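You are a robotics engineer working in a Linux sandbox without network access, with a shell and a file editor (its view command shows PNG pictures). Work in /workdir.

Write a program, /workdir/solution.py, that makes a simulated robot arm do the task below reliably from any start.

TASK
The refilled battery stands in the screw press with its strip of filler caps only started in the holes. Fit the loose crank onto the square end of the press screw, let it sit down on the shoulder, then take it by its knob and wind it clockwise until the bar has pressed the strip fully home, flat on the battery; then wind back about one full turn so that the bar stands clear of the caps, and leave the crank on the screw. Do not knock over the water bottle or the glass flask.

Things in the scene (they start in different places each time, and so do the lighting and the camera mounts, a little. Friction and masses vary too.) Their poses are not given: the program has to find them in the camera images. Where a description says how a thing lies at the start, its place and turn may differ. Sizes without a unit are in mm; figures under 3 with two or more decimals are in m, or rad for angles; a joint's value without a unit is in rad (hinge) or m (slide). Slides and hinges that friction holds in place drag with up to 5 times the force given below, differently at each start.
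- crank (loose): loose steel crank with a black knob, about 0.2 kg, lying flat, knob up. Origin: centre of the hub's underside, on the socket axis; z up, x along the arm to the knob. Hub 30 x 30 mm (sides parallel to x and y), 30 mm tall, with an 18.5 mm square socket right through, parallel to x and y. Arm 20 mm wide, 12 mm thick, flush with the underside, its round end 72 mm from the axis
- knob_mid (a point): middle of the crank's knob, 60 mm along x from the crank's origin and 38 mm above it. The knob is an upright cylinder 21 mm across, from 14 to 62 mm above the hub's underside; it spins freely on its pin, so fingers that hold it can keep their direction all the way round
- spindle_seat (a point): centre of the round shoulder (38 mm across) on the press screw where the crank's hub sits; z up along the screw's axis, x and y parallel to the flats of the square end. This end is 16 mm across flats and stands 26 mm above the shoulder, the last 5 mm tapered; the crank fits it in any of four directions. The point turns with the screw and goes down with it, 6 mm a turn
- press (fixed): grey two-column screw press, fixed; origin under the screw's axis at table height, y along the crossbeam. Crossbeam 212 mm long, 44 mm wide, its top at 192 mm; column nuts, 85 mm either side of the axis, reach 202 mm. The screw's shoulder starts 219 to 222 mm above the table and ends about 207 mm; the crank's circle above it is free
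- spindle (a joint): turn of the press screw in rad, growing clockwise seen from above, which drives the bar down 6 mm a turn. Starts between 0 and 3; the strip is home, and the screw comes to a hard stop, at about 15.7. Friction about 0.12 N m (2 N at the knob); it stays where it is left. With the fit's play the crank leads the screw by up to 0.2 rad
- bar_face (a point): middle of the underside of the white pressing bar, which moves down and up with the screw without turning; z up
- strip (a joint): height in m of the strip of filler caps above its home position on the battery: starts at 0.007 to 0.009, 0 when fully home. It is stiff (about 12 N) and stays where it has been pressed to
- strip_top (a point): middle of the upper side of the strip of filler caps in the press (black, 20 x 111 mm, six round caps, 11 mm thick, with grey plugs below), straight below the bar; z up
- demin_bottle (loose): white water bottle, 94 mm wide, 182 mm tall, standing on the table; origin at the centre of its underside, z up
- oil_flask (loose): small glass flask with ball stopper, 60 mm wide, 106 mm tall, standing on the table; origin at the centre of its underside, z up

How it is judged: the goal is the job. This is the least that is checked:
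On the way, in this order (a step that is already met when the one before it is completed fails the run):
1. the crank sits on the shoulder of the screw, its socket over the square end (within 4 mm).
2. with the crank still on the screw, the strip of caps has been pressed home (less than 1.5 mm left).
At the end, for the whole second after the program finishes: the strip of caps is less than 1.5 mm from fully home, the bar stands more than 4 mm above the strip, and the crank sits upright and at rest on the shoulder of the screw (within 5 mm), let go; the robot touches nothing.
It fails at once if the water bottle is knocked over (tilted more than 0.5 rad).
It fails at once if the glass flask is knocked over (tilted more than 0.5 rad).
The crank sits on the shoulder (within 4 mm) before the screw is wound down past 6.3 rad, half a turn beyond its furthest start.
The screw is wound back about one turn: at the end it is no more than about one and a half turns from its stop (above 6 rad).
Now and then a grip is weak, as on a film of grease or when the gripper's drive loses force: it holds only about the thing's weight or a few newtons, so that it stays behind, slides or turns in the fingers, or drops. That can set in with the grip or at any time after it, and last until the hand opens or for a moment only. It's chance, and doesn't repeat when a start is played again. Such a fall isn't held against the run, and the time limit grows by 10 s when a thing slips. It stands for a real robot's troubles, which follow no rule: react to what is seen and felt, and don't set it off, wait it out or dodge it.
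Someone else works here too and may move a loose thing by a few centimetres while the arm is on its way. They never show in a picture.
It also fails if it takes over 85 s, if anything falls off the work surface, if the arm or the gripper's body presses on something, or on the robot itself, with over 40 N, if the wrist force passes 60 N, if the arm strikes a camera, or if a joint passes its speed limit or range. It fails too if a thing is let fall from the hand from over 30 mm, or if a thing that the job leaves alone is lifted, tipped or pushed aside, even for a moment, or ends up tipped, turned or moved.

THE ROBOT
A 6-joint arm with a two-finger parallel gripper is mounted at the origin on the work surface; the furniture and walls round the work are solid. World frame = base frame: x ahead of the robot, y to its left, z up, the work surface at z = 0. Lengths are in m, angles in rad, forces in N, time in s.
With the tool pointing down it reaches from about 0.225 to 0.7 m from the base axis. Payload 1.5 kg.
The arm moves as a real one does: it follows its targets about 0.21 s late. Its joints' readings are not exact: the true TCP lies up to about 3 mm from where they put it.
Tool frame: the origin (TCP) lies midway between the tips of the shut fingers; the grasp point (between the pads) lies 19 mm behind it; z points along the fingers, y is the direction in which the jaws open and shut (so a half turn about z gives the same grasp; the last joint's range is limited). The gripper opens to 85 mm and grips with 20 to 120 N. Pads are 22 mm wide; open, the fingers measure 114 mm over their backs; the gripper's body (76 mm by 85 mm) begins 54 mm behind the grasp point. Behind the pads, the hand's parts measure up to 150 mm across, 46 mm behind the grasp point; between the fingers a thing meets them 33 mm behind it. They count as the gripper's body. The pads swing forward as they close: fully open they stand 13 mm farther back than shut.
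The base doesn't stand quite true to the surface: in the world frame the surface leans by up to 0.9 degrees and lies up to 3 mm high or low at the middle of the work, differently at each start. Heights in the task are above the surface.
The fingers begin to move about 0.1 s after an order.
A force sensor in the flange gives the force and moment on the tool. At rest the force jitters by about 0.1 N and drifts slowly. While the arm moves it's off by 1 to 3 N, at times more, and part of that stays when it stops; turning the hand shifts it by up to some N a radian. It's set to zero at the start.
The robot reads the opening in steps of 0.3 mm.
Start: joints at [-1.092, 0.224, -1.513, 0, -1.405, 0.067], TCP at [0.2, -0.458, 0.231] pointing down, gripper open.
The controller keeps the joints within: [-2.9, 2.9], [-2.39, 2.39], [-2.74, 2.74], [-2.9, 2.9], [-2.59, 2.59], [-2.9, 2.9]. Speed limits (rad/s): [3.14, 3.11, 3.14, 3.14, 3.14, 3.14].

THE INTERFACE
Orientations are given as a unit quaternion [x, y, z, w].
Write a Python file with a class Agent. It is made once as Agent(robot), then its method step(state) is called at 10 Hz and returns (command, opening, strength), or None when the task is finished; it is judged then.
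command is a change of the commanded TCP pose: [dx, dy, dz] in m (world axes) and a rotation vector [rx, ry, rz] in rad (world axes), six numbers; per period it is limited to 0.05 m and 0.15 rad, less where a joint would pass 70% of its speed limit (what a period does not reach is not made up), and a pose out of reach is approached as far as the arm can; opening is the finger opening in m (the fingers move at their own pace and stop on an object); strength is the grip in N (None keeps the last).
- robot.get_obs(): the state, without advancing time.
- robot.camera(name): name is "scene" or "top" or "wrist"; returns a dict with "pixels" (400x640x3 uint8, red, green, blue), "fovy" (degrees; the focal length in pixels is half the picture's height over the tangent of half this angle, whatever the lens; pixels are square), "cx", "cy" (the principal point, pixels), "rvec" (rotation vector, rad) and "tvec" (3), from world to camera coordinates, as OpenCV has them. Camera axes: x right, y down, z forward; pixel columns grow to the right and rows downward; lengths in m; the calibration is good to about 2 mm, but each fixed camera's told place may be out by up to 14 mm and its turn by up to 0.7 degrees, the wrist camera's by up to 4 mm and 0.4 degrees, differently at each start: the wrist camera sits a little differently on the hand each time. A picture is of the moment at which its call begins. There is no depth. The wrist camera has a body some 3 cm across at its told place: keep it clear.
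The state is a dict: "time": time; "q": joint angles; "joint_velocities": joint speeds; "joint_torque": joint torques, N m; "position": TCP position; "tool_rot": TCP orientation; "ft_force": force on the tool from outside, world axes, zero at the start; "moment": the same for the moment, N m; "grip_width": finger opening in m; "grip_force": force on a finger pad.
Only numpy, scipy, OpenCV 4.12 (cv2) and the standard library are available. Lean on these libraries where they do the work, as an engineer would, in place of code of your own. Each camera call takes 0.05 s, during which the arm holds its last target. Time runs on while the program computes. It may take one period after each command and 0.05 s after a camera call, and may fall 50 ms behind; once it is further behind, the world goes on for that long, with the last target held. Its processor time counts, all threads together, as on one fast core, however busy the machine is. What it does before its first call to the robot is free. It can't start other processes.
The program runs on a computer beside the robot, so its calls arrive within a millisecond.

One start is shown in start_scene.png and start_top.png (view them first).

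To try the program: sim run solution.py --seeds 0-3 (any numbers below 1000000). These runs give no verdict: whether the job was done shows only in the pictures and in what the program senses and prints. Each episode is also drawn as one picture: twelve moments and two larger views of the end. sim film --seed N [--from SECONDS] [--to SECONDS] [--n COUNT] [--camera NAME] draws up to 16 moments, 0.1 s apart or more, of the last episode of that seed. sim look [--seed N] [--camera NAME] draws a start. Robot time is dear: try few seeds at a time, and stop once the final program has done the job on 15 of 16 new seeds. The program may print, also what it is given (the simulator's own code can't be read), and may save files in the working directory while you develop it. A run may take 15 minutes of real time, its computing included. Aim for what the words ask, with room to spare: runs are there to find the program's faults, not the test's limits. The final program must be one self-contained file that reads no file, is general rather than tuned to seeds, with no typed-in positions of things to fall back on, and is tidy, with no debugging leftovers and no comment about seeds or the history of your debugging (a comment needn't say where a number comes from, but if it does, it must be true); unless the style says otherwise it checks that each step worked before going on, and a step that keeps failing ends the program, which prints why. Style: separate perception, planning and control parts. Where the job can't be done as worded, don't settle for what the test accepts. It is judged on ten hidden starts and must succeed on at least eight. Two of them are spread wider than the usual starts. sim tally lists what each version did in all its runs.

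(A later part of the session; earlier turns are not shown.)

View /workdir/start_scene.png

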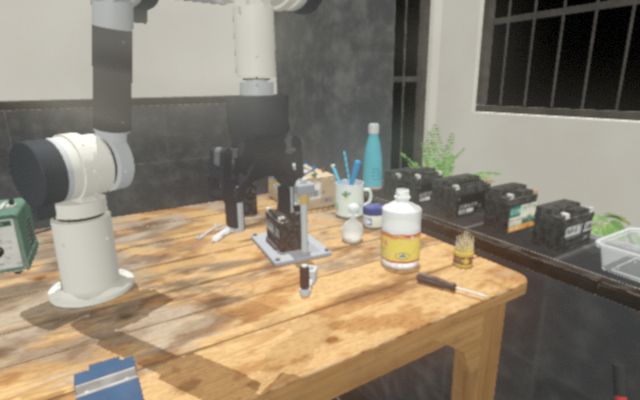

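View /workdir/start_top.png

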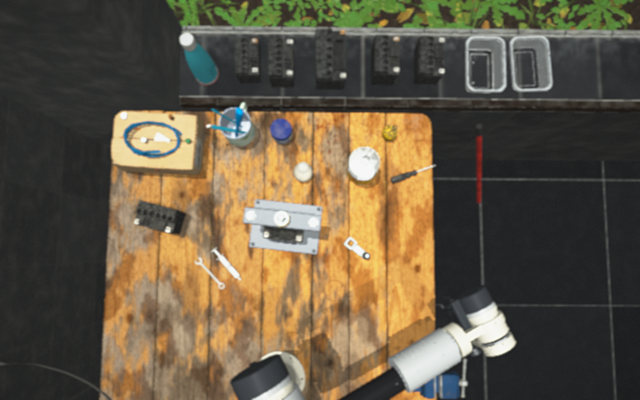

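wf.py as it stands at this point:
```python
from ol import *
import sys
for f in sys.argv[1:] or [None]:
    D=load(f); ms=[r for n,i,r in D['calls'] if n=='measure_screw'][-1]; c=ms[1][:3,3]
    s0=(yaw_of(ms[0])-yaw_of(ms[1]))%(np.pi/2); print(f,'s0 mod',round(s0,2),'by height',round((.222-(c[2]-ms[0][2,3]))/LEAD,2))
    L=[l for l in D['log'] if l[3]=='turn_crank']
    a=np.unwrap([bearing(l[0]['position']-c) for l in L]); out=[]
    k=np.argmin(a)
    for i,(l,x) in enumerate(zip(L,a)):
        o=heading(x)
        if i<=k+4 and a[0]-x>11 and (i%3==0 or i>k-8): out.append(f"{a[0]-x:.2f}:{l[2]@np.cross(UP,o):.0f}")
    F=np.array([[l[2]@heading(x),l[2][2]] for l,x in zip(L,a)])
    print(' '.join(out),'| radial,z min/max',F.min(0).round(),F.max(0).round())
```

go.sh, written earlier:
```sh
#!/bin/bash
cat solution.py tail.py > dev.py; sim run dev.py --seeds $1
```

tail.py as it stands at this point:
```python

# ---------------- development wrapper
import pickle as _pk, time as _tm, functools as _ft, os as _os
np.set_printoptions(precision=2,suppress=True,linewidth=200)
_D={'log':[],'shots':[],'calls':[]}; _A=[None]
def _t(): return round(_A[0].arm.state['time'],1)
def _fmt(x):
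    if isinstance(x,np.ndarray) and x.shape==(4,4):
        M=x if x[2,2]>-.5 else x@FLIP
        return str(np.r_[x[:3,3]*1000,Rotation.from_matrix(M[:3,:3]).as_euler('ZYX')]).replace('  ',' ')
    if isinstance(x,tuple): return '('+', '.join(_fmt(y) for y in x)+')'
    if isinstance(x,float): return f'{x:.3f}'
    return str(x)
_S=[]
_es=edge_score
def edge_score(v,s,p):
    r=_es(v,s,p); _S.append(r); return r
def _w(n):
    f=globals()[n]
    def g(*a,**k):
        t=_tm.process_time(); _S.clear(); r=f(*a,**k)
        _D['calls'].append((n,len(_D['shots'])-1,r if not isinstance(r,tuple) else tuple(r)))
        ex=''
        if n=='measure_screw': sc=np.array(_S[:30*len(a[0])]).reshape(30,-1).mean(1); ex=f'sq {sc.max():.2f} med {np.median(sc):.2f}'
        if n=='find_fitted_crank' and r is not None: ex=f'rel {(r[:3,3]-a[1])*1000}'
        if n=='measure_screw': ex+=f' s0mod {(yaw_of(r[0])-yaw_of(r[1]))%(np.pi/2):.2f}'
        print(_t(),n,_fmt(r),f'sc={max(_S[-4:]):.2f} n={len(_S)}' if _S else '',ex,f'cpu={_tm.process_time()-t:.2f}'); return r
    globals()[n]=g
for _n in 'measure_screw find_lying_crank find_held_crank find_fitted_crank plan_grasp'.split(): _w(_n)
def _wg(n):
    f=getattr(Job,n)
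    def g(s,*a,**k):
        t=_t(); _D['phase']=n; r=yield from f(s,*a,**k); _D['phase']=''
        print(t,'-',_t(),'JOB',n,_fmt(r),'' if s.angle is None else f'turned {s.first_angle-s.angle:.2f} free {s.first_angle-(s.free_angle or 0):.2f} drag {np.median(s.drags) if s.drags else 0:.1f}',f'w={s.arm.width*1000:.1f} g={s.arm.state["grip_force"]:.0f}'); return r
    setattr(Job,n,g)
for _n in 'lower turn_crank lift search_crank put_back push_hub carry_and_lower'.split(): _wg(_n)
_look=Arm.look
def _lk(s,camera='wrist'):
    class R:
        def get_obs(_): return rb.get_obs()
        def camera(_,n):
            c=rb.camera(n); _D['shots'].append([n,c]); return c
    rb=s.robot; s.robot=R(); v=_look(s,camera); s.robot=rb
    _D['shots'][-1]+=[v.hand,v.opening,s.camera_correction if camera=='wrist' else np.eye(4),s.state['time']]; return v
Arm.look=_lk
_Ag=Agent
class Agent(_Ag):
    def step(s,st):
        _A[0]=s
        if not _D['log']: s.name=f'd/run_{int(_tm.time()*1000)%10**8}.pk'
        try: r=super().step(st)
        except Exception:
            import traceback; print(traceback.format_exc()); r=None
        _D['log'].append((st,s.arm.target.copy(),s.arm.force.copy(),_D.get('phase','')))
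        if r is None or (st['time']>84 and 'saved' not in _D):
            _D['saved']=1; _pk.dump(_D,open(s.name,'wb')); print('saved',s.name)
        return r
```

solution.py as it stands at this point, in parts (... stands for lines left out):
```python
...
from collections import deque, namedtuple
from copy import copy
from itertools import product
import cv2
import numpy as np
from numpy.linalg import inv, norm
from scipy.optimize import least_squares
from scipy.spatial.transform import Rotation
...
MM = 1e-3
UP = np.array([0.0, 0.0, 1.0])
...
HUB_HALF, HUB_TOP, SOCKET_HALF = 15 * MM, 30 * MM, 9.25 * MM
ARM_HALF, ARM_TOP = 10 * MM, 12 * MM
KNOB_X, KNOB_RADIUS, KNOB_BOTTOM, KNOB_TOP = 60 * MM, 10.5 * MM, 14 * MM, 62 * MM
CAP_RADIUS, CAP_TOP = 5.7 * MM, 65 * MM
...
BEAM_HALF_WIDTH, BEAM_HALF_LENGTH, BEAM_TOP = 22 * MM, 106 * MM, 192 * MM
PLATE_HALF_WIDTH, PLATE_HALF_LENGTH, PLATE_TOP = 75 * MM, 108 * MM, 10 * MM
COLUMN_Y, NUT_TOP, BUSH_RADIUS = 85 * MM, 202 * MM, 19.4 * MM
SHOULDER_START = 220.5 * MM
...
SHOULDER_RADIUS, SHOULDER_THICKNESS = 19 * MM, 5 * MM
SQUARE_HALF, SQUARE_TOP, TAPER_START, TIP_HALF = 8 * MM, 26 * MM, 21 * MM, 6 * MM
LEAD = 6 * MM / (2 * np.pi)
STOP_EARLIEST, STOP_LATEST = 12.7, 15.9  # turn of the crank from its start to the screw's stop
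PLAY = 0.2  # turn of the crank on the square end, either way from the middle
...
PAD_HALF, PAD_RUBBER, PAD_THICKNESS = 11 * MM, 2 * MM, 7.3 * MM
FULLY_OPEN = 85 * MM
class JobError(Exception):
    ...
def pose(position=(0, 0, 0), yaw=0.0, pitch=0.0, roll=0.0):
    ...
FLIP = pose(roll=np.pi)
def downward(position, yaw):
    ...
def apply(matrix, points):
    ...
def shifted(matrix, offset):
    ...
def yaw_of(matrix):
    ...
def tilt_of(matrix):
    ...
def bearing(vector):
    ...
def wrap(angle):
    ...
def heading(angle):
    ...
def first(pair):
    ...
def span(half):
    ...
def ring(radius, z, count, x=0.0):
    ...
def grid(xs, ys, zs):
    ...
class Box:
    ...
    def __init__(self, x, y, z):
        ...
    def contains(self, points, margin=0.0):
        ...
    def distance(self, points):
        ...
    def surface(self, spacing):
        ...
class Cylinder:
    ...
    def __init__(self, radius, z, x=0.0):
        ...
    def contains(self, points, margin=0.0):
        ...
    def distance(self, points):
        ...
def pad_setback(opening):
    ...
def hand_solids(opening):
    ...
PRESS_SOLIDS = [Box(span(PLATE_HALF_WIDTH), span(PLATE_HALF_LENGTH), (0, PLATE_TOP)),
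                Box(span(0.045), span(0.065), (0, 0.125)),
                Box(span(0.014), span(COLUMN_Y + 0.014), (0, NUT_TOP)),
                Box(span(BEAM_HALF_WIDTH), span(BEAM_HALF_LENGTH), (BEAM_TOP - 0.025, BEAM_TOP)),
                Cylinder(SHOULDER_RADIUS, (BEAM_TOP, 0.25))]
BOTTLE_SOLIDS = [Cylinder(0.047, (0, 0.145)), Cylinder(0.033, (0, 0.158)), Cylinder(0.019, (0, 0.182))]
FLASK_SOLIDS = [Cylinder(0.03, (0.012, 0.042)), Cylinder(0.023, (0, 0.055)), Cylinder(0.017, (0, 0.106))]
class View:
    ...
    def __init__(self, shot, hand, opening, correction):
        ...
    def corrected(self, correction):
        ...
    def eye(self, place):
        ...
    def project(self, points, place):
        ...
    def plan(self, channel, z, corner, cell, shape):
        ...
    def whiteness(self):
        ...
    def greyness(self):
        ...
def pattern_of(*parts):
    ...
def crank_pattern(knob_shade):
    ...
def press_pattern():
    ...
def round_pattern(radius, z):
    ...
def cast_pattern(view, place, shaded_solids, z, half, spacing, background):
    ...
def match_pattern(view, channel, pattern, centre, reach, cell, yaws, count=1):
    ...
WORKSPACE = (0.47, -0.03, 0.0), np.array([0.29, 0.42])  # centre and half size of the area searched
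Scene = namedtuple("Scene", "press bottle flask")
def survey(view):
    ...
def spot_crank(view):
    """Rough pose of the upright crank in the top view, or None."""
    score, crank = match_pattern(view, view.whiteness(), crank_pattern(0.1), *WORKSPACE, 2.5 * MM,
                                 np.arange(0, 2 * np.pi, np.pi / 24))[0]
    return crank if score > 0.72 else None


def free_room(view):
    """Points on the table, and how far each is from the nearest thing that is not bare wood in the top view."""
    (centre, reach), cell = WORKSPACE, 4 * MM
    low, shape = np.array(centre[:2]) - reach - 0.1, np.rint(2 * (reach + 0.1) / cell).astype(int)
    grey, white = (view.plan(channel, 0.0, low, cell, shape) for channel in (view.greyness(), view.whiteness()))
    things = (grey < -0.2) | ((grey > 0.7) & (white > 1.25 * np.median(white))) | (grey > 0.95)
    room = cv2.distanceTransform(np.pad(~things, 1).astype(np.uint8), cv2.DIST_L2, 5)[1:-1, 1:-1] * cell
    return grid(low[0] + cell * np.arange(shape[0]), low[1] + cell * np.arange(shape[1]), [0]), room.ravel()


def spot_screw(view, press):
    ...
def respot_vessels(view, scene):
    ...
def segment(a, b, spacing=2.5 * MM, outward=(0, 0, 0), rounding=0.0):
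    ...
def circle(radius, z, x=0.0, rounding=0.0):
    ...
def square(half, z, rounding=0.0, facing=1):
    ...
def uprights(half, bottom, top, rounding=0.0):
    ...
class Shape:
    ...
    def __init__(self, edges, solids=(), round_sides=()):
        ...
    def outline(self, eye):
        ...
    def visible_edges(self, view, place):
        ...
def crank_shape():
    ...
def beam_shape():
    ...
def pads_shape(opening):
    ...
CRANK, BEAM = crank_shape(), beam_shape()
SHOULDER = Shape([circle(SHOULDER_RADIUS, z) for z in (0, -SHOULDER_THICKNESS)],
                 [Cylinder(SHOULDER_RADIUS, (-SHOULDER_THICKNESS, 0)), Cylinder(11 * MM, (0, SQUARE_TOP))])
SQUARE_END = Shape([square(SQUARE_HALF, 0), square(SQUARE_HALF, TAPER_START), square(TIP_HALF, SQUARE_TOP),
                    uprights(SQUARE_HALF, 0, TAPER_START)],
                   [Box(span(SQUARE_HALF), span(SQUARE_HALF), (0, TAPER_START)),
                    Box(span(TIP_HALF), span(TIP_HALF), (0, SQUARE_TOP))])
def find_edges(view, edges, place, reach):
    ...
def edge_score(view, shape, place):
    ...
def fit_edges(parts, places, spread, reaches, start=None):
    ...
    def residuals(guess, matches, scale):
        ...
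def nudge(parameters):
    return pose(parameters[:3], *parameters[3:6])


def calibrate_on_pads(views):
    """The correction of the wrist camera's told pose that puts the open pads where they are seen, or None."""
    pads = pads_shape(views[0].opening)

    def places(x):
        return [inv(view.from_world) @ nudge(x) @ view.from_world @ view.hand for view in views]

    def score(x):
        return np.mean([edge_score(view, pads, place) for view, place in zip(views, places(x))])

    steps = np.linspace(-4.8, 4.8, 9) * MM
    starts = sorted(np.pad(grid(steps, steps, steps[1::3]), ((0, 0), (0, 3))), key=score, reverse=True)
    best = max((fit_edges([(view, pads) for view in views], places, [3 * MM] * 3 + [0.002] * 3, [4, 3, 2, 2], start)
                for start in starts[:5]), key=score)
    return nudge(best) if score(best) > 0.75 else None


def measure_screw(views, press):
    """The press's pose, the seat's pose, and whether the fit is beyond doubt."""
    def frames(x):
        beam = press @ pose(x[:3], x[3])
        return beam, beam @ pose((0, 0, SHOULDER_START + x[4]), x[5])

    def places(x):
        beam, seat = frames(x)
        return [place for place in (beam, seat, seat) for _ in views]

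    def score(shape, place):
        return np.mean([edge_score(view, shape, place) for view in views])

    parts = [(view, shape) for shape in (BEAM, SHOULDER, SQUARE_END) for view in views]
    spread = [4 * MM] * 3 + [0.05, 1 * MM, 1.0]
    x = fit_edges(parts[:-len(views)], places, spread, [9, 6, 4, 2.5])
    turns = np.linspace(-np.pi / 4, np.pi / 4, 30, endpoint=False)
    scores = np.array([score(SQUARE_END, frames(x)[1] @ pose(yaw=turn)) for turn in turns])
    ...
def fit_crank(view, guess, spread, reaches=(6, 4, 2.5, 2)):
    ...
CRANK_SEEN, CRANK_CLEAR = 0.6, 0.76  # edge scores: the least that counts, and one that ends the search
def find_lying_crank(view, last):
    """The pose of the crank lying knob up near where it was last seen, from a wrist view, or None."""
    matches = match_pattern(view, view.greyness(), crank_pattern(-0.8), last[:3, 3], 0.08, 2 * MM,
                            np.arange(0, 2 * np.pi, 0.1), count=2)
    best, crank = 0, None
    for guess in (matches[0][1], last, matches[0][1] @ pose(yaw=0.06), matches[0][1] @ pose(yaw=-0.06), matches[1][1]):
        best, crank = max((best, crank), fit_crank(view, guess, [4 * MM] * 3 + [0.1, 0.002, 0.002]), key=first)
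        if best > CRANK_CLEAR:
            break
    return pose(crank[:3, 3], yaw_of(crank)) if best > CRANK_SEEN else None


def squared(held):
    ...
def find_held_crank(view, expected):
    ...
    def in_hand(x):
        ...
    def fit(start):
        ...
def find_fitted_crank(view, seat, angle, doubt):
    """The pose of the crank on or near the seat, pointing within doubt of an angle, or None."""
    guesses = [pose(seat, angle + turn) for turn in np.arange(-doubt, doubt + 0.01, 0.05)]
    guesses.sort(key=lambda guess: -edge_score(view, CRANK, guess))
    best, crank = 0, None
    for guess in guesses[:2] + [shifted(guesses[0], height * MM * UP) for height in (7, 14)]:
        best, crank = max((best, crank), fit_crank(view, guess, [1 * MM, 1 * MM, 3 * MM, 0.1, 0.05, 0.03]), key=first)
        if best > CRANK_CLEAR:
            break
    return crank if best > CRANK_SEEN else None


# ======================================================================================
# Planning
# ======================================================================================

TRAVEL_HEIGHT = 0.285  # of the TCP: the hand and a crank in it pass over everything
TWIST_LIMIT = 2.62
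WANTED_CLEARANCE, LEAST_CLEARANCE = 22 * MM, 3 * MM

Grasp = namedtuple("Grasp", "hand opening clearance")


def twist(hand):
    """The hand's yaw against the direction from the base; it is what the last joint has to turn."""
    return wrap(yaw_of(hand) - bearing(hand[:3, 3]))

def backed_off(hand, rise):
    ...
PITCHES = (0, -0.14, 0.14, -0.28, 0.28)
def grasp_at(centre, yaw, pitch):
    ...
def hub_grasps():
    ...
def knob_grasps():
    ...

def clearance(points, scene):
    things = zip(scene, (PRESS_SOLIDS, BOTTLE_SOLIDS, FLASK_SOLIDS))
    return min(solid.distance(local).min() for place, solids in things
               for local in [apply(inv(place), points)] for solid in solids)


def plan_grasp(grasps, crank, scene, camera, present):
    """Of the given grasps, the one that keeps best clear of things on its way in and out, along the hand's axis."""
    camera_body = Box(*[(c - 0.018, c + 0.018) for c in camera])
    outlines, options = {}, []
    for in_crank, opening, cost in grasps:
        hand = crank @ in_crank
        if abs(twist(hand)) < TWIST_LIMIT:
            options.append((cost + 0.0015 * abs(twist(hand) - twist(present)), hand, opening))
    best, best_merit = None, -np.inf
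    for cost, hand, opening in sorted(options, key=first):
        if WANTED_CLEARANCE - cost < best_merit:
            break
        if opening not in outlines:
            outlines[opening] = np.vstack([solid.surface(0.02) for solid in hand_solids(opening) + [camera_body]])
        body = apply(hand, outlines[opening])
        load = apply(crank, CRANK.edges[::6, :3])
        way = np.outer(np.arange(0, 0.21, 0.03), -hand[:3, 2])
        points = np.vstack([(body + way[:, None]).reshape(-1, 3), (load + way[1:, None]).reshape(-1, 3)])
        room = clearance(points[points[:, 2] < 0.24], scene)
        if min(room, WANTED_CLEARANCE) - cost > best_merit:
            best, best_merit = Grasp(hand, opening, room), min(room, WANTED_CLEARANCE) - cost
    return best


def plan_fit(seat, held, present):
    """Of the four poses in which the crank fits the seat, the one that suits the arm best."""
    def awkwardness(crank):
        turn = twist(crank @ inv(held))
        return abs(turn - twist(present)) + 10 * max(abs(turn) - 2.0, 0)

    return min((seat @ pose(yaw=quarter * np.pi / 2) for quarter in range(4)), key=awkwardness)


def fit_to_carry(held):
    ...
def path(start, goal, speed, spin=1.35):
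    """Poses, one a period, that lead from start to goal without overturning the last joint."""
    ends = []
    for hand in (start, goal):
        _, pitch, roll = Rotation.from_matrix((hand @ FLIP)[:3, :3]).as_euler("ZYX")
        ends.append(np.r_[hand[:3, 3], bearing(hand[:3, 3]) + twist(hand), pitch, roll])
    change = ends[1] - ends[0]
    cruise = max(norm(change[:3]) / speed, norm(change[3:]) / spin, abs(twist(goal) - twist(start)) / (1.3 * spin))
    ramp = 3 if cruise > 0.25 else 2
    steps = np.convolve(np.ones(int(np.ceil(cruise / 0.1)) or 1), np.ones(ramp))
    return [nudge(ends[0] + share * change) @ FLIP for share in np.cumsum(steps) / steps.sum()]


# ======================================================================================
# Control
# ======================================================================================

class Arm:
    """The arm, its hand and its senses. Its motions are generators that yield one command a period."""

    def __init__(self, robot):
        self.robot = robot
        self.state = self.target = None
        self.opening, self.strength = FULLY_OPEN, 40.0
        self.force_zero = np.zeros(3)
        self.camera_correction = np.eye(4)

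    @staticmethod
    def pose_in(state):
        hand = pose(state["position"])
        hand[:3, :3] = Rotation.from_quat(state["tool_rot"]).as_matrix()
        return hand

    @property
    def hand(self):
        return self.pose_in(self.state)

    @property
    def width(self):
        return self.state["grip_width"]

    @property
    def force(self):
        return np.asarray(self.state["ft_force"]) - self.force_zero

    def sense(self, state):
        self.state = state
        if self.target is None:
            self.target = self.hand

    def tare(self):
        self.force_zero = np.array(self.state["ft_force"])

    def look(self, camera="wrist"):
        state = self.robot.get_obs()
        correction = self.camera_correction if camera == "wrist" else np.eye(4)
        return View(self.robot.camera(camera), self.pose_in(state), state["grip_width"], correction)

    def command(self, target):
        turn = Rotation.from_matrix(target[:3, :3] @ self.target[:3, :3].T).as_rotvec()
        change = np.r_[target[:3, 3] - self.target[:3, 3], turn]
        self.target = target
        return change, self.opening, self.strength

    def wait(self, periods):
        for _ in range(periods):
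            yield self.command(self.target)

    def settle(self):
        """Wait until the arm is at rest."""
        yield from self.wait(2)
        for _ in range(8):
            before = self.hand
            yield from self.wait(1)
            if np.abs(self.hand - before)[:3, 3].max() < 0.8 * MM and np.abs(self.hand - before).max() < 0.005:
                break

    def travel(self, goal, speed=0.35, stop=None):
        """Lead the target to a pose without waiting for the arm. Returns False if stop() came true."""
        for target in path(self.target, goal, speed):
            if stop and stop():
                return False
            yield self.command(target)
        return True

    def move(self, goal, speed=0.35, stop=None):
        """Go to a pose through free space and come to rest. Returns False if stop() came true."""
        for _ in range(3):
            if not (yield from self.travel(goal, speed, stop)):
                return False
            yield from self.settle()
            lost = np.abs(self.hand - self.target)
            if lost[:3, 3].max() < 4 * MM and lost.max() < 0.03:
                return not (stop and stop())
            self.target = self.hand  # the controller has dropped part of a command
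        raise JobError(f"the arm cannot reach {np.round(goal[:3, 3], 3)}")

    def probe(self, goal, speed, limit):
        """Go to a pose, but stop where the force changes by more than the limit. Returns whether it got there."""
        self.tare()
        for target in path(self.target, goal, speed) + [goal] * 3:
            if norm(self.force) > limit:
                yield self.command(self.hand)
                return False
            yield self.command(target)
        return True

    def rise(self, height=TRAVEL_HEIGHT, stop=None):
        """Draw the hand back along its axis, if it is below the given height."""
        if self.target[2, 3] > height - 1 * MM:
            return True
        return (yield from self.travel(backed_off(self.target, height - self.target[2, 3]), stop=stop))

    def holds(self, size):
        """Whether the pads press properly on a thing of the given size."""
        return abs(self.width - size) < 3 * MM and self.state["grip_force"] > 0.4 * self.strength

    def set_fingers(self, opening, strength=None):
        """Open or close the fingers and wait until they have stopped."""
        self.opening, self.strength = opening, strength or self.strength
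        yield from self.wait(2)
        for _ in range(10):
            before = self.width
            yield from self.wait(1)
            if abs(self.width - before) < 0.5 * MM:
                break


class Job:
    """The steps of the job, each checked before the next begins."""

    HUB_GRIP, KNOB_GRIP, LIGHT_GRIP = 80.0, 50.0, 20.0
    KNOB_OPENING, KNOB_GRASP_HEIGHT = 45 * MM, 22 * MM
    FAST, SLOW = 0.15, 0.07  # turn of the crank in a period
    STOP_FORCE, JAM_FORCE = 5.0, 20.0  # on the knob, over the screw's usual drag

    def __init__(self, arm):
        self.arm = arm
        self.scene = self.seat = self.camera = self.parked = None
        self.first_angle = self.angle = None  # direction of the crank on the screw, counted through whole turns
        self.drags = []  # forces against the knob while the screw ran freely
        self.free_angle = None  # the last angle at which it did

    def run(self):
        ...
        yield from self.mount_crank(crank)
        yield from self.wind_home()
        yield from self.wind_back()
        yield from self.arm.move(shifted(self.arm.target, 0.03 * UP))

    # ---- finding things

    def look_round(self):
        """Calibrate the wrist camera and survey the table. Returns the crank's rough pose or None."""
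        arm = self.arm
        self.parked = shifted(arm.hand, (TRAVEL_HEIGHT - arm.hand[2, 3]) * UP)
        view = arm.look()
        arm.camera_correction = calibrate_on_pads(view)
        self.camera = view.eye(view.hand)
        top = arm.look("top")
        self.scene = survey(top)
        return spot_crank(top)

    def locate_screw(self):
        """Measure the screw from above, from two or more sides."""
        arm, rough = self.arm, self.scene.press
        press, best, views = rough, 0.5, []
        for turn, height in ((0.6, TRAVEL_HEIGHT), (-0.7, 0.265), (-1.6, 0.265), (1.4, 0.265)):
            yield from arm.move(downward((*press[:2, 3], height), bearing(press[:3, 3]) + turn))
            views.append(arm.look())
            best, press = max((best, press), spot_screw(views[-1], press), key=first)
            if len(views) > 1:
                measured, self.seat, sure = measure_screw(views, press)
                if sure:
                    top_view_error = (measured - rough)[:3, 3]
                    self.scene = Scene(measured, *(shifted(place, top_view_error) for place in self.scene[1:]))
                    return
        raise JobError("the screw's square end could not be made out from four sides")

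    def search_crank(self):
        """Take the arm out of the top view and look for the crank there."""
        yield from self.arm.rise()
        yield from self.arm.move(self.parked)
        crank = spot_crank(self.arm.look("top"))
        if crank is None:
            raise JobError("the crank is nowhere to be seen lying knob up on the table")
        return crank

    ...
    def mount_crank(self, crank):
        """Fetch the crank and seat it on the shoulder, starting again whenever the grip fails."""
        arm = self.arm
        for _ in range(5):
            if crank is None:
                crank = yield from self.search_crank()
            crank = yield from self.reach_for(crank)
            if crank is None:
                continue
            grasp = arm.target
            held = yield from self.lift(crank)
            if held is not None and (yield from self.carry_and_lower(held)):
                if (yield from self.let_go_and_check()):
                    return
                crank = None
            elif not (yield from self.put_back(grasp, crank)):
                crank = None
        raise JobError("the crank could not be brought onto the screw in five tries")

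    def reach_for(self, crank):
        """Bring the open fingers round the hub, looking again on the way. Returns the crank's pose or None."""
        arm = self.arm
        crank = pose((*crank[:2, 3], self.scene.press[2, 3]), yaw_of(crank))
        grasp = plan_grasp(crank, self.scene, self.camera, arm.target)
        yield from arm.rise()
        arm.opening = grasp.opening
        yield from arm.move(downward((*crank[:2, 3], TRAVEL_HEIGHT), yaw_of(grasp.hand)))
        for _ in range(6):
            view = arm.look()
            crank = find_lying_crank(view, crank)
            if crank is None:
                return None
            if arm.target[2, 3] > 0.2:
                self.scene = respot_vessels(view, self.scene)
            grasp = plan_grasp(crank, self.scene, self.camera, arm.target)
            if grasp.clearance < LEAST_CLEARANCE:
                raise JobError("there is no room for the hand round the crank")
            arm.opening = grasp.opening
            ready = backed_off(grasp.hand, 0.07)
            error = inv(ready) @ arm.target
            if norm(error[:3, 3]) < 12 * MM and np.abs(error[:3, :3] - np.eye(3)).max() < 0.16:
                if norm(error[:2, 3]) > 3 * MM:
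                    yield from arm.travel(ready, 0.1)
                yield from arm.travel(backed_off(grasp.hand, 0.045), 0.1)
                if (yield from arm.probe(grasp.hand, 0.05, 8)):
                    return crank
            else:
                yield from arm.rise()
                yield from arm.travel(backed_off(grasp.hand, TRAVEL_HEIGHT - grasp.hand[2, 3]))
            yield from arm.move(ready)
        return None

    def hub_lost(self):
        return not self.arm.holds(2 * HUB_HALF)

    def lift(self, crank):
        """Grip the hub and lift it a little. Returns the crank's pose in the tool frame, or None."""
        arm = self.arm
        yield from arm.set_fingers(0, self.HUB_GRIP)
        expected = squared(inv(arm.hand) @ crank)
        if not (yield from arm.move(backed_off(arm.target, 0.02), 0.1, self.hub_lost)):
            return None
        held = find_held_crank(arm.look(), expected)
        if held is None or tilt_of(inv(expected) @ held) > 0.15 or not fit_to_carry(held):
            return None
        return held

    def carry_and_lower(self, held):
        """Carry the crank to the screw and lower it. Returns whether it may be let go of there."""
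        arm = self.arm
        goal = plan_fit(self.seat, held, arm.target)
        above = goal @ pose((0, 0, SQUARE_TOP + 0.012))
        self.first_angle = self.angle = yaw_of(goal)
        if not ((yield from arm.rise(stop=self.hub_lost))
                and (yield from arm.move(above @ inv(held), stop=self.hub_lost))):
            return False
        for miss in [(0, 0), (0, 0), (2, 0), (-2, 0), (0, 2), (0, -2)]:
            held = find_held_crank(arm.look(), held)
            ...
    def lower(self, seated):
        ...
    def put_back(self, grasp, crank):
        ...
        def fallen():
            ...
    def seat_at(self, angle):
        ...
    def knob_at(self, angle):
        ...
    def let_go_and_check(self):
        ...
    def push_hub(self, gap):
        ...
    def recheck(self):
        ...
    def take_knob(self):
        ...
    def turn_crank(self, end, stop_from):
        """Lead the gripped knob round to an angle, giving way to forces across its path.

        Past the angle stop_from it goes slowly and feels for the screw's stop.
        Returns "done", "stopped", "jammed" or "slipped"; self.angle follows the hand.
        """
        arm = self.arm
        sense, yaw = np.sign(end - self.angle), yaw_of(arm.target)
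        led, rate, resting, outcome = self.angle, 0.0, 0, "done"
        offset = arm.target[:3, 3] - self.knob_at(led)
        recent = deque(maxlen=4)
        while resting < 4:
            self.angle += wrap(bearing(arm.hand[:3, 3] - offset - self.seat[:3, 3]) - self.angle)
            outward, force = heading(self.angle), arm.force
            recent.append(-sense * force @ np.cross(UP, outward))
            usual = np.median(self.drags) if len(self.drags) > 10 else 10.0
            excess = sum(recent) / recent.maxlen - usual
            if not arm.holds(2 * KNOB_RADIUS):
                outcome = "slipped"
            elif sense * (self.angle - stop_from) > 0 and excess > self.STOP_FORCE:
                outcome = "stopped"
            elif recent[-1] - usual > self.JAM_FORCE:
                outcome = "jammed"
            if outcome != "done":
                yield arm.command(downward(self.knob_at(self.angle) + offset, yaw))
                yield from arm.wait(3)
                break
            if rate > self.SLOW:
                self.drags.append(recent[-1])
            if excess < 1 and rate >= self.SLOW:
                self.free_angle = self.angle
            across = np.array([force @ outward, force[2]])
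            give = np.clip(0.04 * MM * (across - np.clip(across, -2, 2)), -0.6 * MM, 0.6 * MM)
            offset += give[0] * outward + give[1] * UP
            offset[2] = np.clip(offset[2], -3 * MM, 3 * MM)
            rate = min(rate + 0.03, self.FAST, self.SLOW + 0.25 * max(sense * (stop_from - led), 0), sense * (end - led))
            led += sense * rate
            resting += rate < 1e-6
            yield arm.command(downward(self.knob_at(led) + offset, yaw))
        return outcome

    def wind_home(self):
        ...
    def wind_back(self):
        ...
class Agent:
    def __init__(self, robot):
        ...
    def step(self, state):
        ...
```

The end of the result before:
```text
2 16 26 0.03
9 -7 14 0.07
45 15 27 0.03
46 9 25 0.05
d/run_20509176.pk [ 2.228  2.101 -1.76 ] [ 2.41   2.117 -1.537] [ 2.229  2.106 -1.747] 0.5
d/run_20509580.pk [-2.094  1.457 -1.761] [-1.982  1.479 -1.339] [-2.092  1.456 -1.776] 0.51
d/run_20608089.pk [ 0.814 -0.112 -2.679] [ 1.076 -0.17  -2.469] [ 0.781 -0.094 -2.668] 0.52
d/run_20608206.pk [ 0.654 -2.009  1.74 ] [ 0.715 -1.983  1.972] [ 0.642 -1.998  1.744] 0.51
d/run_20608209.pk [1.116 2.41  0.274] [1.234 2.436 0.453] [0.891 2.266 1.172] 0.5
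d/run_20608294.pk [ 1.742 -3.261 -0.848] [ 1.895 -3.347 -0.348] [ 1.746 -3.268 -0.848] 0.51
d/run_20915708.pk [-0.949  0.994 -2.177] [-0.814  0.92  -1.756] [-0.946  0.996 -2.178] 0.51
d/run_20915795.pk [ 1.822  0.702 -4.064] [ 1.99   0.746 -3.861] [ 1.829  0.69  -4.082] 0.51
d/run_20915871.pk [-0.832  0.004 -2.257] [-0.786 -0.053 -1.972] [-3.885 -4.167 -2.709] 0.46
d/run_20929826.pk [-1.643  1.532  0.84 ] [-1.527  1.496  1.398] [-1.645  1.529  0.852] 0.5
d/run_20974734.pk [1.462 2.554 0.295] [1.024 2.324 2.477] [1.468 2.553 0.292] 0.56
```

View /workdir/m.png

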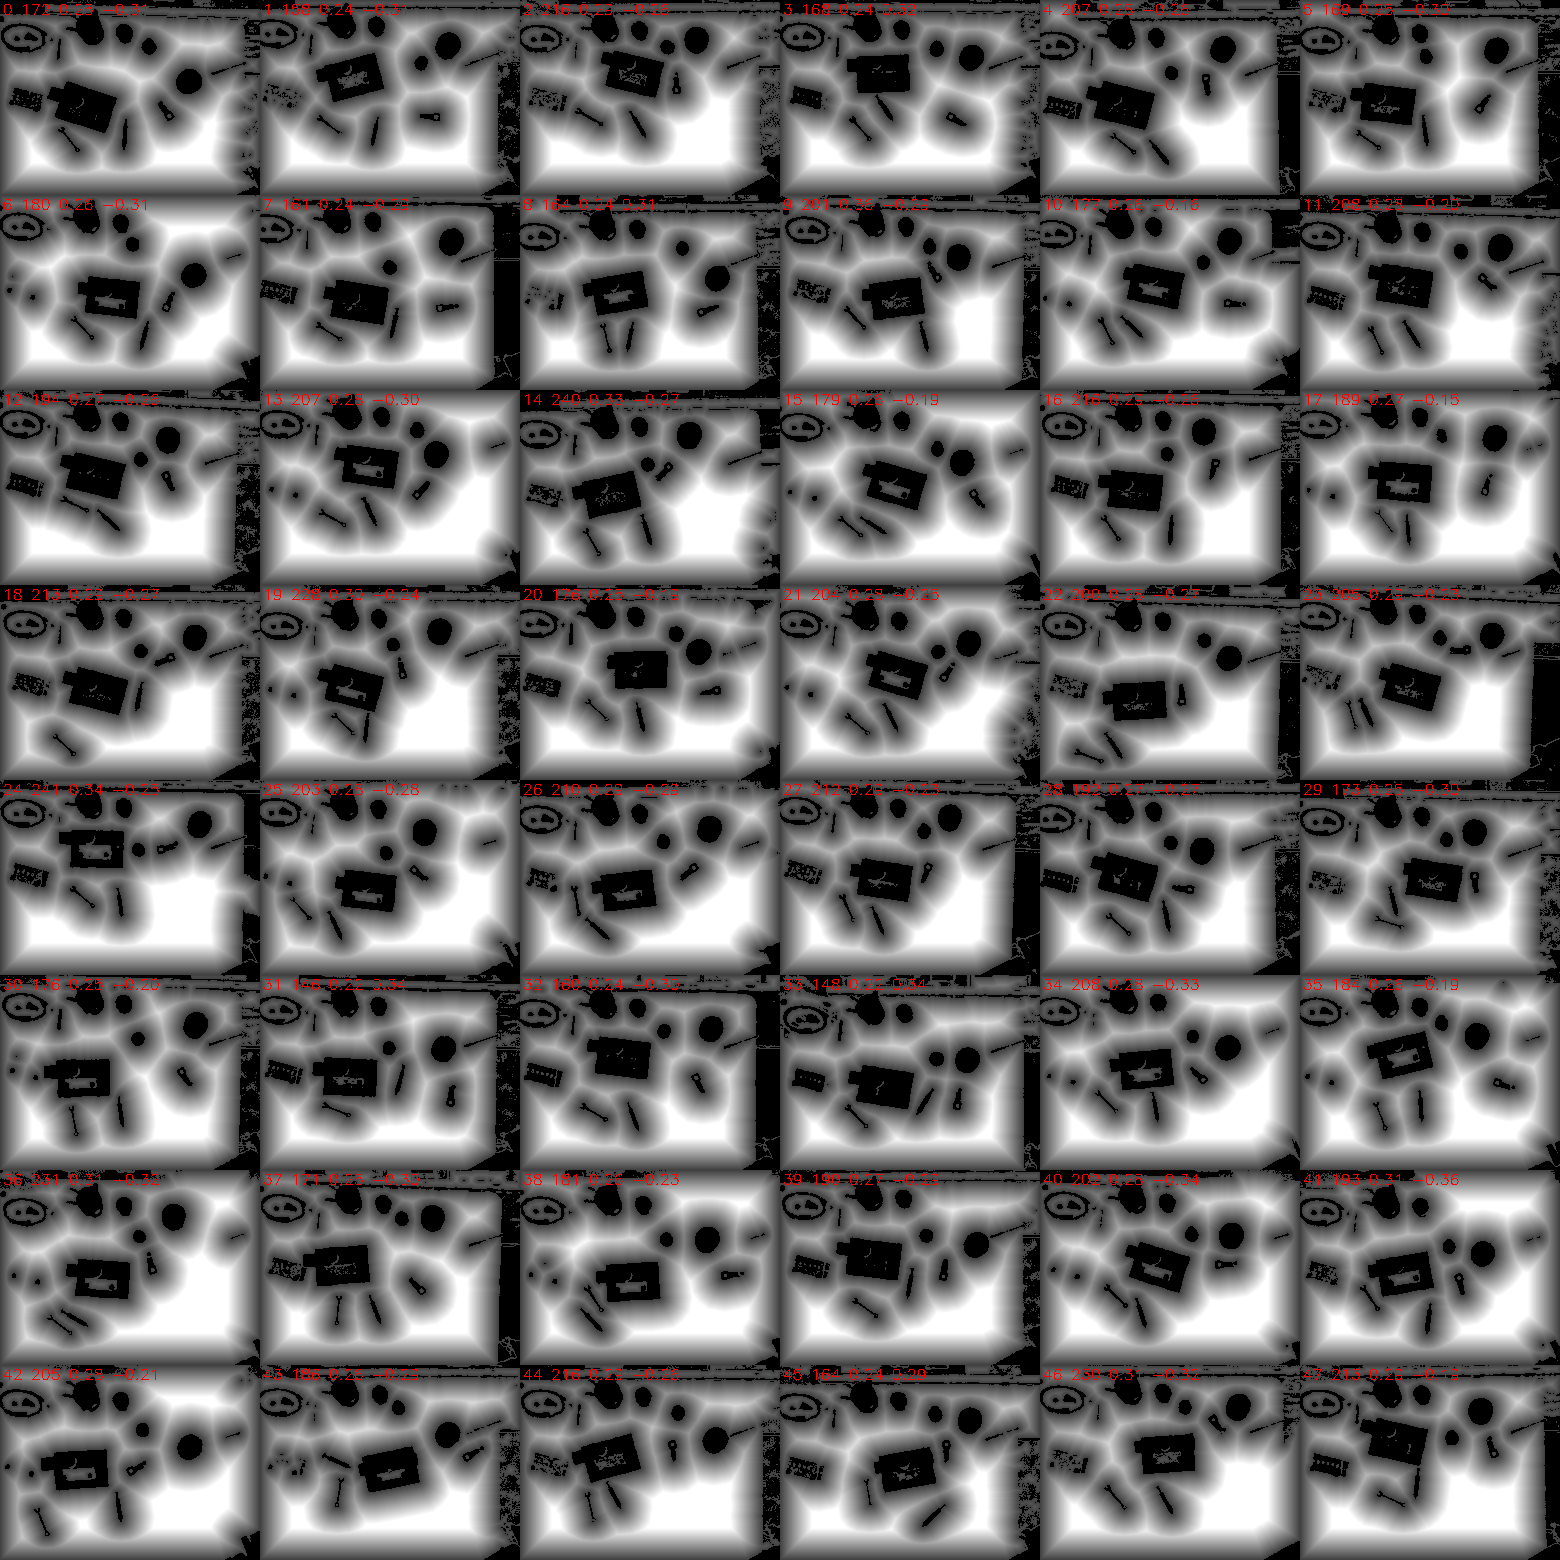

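```bash
cd /workdir; cat > ed.py <<'E'
s=open('solution.py').read()
def rep(a,b):
    global s
    assert s.count(a)>=1,a
    s=s.replace(a,b)
def between(a,b,new):
    global s
    i=s.index(a); j=s.index(b,i); s=s[:i]+new+s[j:]
def save(): open('solution.py','w').write(s)
E
python3 - <<'E'
from ed import *
between("    grey, white = (view.plan","    room = cv2",'''    channels = view.greyness(), view.whiteness(), view.pixels.max(axis=2)
    grey, white, light = (view.plan(channel, 0.0, low, cell, shape) for channel in channels)
    things = (grey > 0.95) | ((grey > 0.7) & (white > 1.25 * np.median(white))) | (light < 0.45 * np.median(light))
''')
rep('''    def places(x):
        return [inv(view.from_world) @ nudge(x) @ view.from_world @ view.hand for view in views]

    def score(x):
        return np.mean([edge_score(view, pads, place) for view, place in zip(views, places(x))])
''','''    def places(x):
        correction = nudge(x)
        return [inv(view.from_world) @ correction @ view.from_world @ view.hand for view in views]

    def score(x, count=None):
        return np.mean([edge_score(view, pads, place) for view, place in zip(views[:count], places(x))])
''')
rep("((0, 0), (0, 3))), key=score, reverse=True)","((0, 0), (0, 3))), key=lambda x: -score(x, 1))")
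rep('Grasp = namedtuple("Grasp", "hand opening clearance")','Grasp = namedtuple("Grasp", "hand opening clearance by_knob", defaults=[False])')
rep("WANTED_CLEARANCE, LEAST_CLEARANCE = 22 * MM, 3 * MM","WANTED_CLEARANCE, TIGHT_CLEARANCE, LEAST_CLEARANCE = 22 * MM, 11 * MM, 3 * MM")
rep("def plan_grasp(grasps,","def best_grasp(grasps,")
rep("def plan_fit",'''def plan_grasp(crank, scene, camera, present):
    """A grasp of the hub; where the hub is hemmed in, a grasp of the knob, to move the crank by."""
    grasp = best_grasp(hub_grasps(), crank, scene, camera, present)
    if grasp.clearance < TIGHT_CLEARANCE:
        other = best_grasp(knob_grasps(), crank, scene, camera, present)
        if other.clearance > grasp.clearance + 3 * MM:
            return other._replace(by_knob=True)
    return grasp


def plan_free_spot(points, room, near):
    """A point within easy reach with plenty of bare table round it, close to a given one."""
    radius = norm(points, axis=1)
    merit = np.minimum(room, 0.14) - 0.05 * norm(points - near, axis=1) - ((radius < 0.33) | (radius > 0.56))
    return points[merit.argmax(), :2]


def plan_fit''')
rep("self.scene = self.seat = self.camera = self.parked = None","self.scene = self.seat = self.camera = self.parked = self.room = None")
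between("    def look_round","    def search_crank",'''    def look_round(self):
        """Survey the table from the top. Returns the crank's rough pose or None."""
        arm = self.arm
        self.parked = shifted(arm.hand, (TRAVEL_HEIGHT - arm.hand[2, 3]) * UP)
        top = arm.look("top")
        self.scene, self.room = survey(top), free_room(top)
        return spot_crank(top)

    def locate_screw(self):
        """Look at the screw from two or more sides, calibrate the wrist camera, and measure the screw."""
        arm, rough = self.arm, self.scene.press
        press, told = rough, []
        for turn, height in ((0.6, TRAVEL_HEIGHT), (-0.7, 0.265), (-1.6, 0.265), (1.4, 0.265)):
            yield from arm.move(downward((*press[:2, 3], height), bearing(press[:3, 3]) + turn))
            told.append(arm.look())
            correction = calibrate_on_pads(told) if len(told) > 1 else None
            views = told if correction is None else [view.corrected(correction) for view in told]
            _, press = max([(0.5, rough)] + [spot_screw(view, rough) for view in views], key=first)
            if correction is not None:
                measured, self.seat, sure = measure_screw(views, press)
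                if sure:
                    arm.camera_correction, self.camera = correction, views[0].eye(views[0].hand)
                    top_view_error = (measured - rough)[:3, 3]
                    self.scene = Scene(measured, *(shifted(place, top_view_error) for place in self.scene[1:]))
                    return
        raise JobError("the finger pads or the screw's square end could not be made out from four sides")

''')
between("        for _ in range(5):\n            if crank is None","    def reach_for",'''        for _ in range(5):
            if crank is None:
                crank = yield from self.search_crank()
            crank, grasp = yield from self.reach_for(crank)
            if crank is None:
                continue
            if grasp.by_knob:
                crank = yield from self.move_to_free_spot(crank)
                continue
            held = yield from self.lift(crank)
            if held is not None and (yield from self.carry_and_lower(held)):
                if (yield from self.let_go_and_check()):
                    return
                crank = None
            elif not (yield from self.put_back(grasp.hand, crank)):
                crank = None
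        raise JobError("the crank could not be brought onto the screw in five tries")

''')
rep('''        """Bring the open fingers round the hub, looking again on the way. Returns the crank's pose or None."""''','''        """Bring the open fingers round the crank, looking again on the way. Returns its pose and the grasp, or Nones."""''')
rep("            if crank is None:\n                return None\n            if arm.target","            if crank is None:\n                break\n            if arm.target")
rep("                    return crank\n            else:","                    return crank, grasp\n            else:")
rep('''            yield from arm.move(ready)
        return None
''','''            yield from arm.move(ready)
        return None, None

    def move_to_free_spot(self, crank):
        """Carry the crank by its knob to where there is room. Returns its rough pose there, or None."""
        arm, start = self.arm, self.arm.target
        knob = apply(crank, (KNOB_X, 0, 0))
        way = np.r_[plan_free_spot(*self.room, knob), knob[2]] - knob
        end = shifted(start, way)
        if abs(twist(end)) > TWIST_LIMIT or abs(twist(end) - twist(start)) > np.pi:
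            end[:3, :3] = (pose(yaw=bearing(end[:3, 3]) - bearing(start[:3, 3])) @ start)[:3, :3]

        def lost():
            return not arm.holds(2 * KNOB_RADIUS)

        yield from arm.set_fingers(0, self.HUB_GRIP)
        if not (yield from arm.move(backed_off(start, 0.01), 0.1, lost)):
            yield from arm.move(start, 0.1)
            yield from arm.set_fingers(2 * KNOB_RADIUS + 11 * MM)
            return crank
        yield from arm.travel(backed_off(start, 0.21), 0.25)
        yield from arm.travel(shifted(end, 0.21 * UP), 0.25)
        yield from arm.move(shifted(end, 0.025 * UP), 0.25)
        fell = arm.width < KNOB_RADIUS
        if not fell:
            yield from arm.probe(shifted(end, -6 * MM * UP), 0.025, 5)
        yield from arm.set_fingers(self.KNOB_OPENING)
        return None if fell else pose(knob + way, yaw_of(crank))
''')
rep("HUB_GRIP, KNOB_GRIP, LIGHT_GRIP = 80.0, 50.0, 20.0","HUB_GRIP, KNOB_GRIP, LIGHT_GRIP = 80.0, 30.0, 20.0")
rep("np.clip(0.04 * MM * (across - np.clip(across, -2, 2)), -0.6 * MM, 0.6 * MM)","np.clip(0.04 * MM * (across - np.clip(across, -2, (2, 4))), -0.6 * MM, 0.6 * MM)")
rep("np.clip(offset[2], -3 * MM, 3 * MM)","np.clip(offset[2], -3 * MM, 6 * MM)")
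rep("last[:3, 3], 0.08, 2 * MM","last[:3, 3], 0.09, 2 * MM")
save()
t=open('tail.py').read()
t=t.replace("'measure_screw find","'calibrate_on_pads measure_screw find").replace("search_crank put_back","search_crank move_to_free_spot put_back").replace("int(_tm.time()*1000)%10**8}","int(_tm.time())%10**5}_{_os.urandom(1).hex()}")
t=t.replace("        print(_t(),n,","        if n!='plan_grasp' or r.clearance<.02 or r.opening!=.044: print(_t(),n,")
open('tail.py','w').write(t)
E
./go.sh 6,7,9,11 | grep -v drawn;  python3 wf.py $(ls -t d/run_* | head -4)
```

```text
seed 6: ran (6.34 s, 0.59 s of it while the program computed)
  peaks (forces smoothed over 0.04 s; joint_speed as a share of its limit): {'wrist_N': 1.13, 'joint_speed': 0.4}
  printed:
    4.4 calibrate_on_pads [ 1.97 0.74 -4.26 -0.  -0.  -0. ] sc=0.90 n=255  cpu=0.25
    4.4 measure_screw ([472.38 22.46 -2.01 -0.07  0.   0. ], [472.38 22.46 218.8  -0.53  0.   0. ], True) sc=0.89 n=62 sq 0.84 med 0.49 s0mod 0.46 cpu=0.21
    Traceback (most recent call last):
      File "/workdir/dev.py", line 1303, in step
        try: r=super().step(st)
               ~~~~~~~~~~~~^^^^
      File "/workdir/dev.py", line 1249, in step
        return next(self.commands, None)
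      File "/workdir/dev.py", line 910, in run
        yield from self.mount_crank(crank)
      File "/workdir/dev.py", line 961, in mount_crank
        crank, grasp = yield from self.reach_for(crank)
                       ^^^^^^^^^^^^^^^^^^^^^^^^^^^^^^^^
      File "/workdir/dev.py", line 982, in reach_for
        arm.opening = grasp.opening
                      ^^^^^^^^^^^^^
    AttributeError: 'NoneType' object has no attribute 'opening'
    
    saved d/run_21205_ef.pk
seed 7: ran (6.47 s, 0.62 s of it while the program computed)
  peaks (forces smoothed over 0.04 s; joint_speed as a share of its limit): {'wrist_N': 1.05, 'joint_speed': 0.4}
  printed:
    4.5 calibrate_on_pads [-0.86 -0.01 -2.4 -0.  0.  -0. ] sc=0.89 n=255  cpu=0.25
    4.5 measure_screw ([450.61 48.21 -3.58 -0.16  0.   0. ], [450.61 48.21 218.57 -0.97  0.   0. ], True) sc=0.91 n=62 sq 0.79 med 0.43 s0mod 0.81 cpu=0.21
    Traceback (most recent call last):
      File "/workdir/dev.py", line 1303, in step
        try: r=super().step(st)
               ~~~~~~~~~~~~^^^^
      File "/workdir/dev.py", line 1249, in step
        return next(self.commands, None)
      File "/workdir/dev.py", line 910, in run
        yield from self.mount_crank(crank)
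      File "/workdir/dev.py", line 961, in mount_crank
        crank, grasp = yield from self.reach_for(crank)
                       ^^^^^^^^^^^^^^^^^^^^^^^^^^^^^^^^
      File "/workdir/dev.py", line 982, in reach_for
        arm.opening = grasp.opening
                      ^^^^^^^^^^^^^
    AttributeError: 'NoneType' object has no attribute 'opening'
    
    saved d/run_21205_28.pk
seed 9: ran (47.12 s, 2.52 s of it while the program computed)
  peaks (forces smoothed over 0.04 s; joint_speed as a share of its limit): {'wrist_N': 14.92, 'joint_speed': 0.4}; upsets: ['crank was moved 22 mm at 7.6 s']
  printed:
    4.5 calibrate_on_pads [ 2.19 0.23 -2.22 -0.  -0.  0. ] sc=0.89 n=255  cpu=0.21
    4.5 measure_screw ([477.5  31.34 -6.96  0.17  0.   0. ], [477.5  31.34 215.55  0.09  0.   0. ], True) sc=0.85 n=62 sq 0.79 med 0.46 s0mod 0.08 cpu=0.19
    4.5 plan_grasp ([618.81 -91.67 35.14 -0.52 -0.14 -0. ], 0.032, 0.016, True)   cpu=0.10
    6.4 find_lying_crank [ 554.19 -134.97  -5.06  0.6   0.   0. ] sc=0.87 n=1  cpu=0.09
    6.4 plan_grasp ([ 604.82 -101.75  37.03  -0.58  -0.14  -0. ], 0.032, 0.015, True)   cpu=0.12
    8.3 find_lying_crank None sc=0.54 n=5  cpu=0.22
    8.3 - 11.6 JOB search_crank [ 552.5 -137.5   0.   0.65  0.   0. ]  w=31.9 g=0
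    11.6 plan_grasp ([ 600.95 -102.08  35.14  -0.92  -0.14  -0. ], 0.032, 0.017, True)   cpu=0.11
    13.9 find_lying_crank [ 534.71 -146.08  -4.78  0.6   0.   0. ] sc=0.83 n=1  cpu=0.10
    13.9 plan_grasp ([ 585.37 -112.92  37.32  -0.58  -0.14  -0. ], 0.032, 0.015, True)   cpu=0.12
    16.1 find_lying_crank [ 535.69 -145.19  -3.06  0.61  0.   0. ] sc=0.75 n=5  cpu=0.30
    16.1 plan_grasp ([ 586.17 -111.75  39.04  -0.57  -0.14  -0. ], 0.032, 0.015, True)   cpu=0.12
    18.3 - 19.6 JOB move_to_free_spot [ 535.69 -145.19  -3.06  0.61  0.   0. ]  w=31.9 g=0
    19.6 plan_grasp ([ 586.17 -111.75  35.14  -0.57  -0.14  -0. ], 0.032, 0.015, True)   cpu=0.12
    21.3 find_lying_crank [ 534.65 -145.85  -4.62  0.6   0.   0. ] sc=0.87 n=1  cpu=0.09
    21.3 plan_grasp ([ 585.49 -112.97  37.48  -0.58  -0.14  -0. ], 0.032, 0.016, True)   cpu=0.12
    23.2 find_lying_crank [ 535.12 -145.65  -3.53  0.6   0.   0. ] sc=0.77 n=2  cpu=0.13
    23.2 plan_grasp ([ 585.75 -112.46  38.57  -0.58  -0.14  -0. ], 0.032, 0.016, True)   cpu=0.11
    25.4 - 27.6 JOB move_to_free_spot [ 535.12 -145.65  -3.53  0.6   0.   0. ]  w=31.9 g=0
    27.6 plan_grasp ([ 585.75 -112.46  35.14  -0.58  -0.14  -0. ], 0.032, 0.016, True)   cpu=0.12
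    29.4 find_lying_crank [ 533.77 -145.68  -4.75  0.58  0.   0. ] sc=0.87 n=1  cpu=0.09
    29.4 plan_grasp ([ 583.96 -112.8  37.25  1.76  0.   -0. ], 0.032, 0.016, True)   cpu=0.12
    33.1 find_lying_crank [ 532.5 -144.   -3.95  0.59  0.   0. ] sc=0.85 n=1  cpu=0.11
    33.1 plan_grasp ([ 582.4 -110.67  38.05  1.77  0.   -0. ], 0.032, 0.014, True)   cpu=0.10
    35.0 - 37.5 JOB move_to_free_spot [ 532.5 -144.   -3.95  0.59  0.   0. ]  w=31.9 g=0
    37.5 plan_grasp ([ 582.4 -110.67  35.04  1.77  0.   -0. ], 0.032, 0.014, True)   cpu=0.10
    39.4 find_lying_crank [ 532.78 -144.58  -5.19  0.61  0.   0. ] sc=0.86 n=1  cpu=0.09
    39.4 plan_grasp ([ 581.82 -110.01  36.81  1.79  0.   -0. ], 0.032, 0.011, True)   cpu=0.11
    41.3 find_lying_crank [ 533.21 -145.1  -3.93  0.61  0.   0. ] sc=0.86 n=1  cpu=0.10
    41.3 plan_grasp ([ 582.23 -110.52  38.07  1.79  0.   -0. ], 0.032, 0.011, True)   cpu=0.12
    43.3 - 45.8 JOB move_to_free_spot [ 533.21 -145.1  -3.93  0.61  0.   0. ]  w=31.9 g=0
    Stopped: the crank could not be brought onto the screw in five tries.
    saved d/run_21205_7d.pk
seed 11: ran (6.5 s, 0.55 s of it while the program computed)
  peaks (forces smoothed over 0.04 s; joint_speed as a share of its limit): {'wrist_N': 1.05, 'joint_speed': 0.4}
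  printed:
    4.6 calibrate_on_pads [ 0.85 2.21 2.32 -0.01 0.  -0. ] sc=0.90 n=255  cpu=0.20
    4.6 measure_screw ([551.53 63.55 -7.16 -0.14  0.   0. ], [551.53 63.55 213.15 -0.58  0.   0. ], True) sc=0.89 n=62 sq 0.73 med 0.49 s0mod 0.44 cpu=0.20
    Traceback (most recent call last):
      File "/workdir/dev.py", line 1303, in step
        try: r=super().step(st)
               ~~~~~~~~~~~~^^^^
      File "/workdir/dev.py", line 1249, in step
        return next(self.commands, None)
      File "/workdir/dev.py", line 910, in run
        yield from self.mount_crank(crank)
      File "/workdir/dev.py", line 961, in mount_crank
        crank, grasp = yield from self.reach_for(crank)
                       ^^^^^^^^^^^^^^^^^^^^^^^^^^^^^^^^
      File "/workdir/dev.py", line 982, in reach_for
        arm.opening = grasp.opening
                      ^^^^^^^^^^^^^
    AttributeError: 'NoneType' object has no attribute 'opening'
    
    saved d/run_21205_cc.pk
4 run
d/run_21205_7d.pk s0 mod 0.08 by height -0.54
Traceback (most recent call last):
  File "/workdir/wf.py", line 8, in <module>
    k=np.argmin(a)
ValueError: attempt to get argmin of an empty sequence
```

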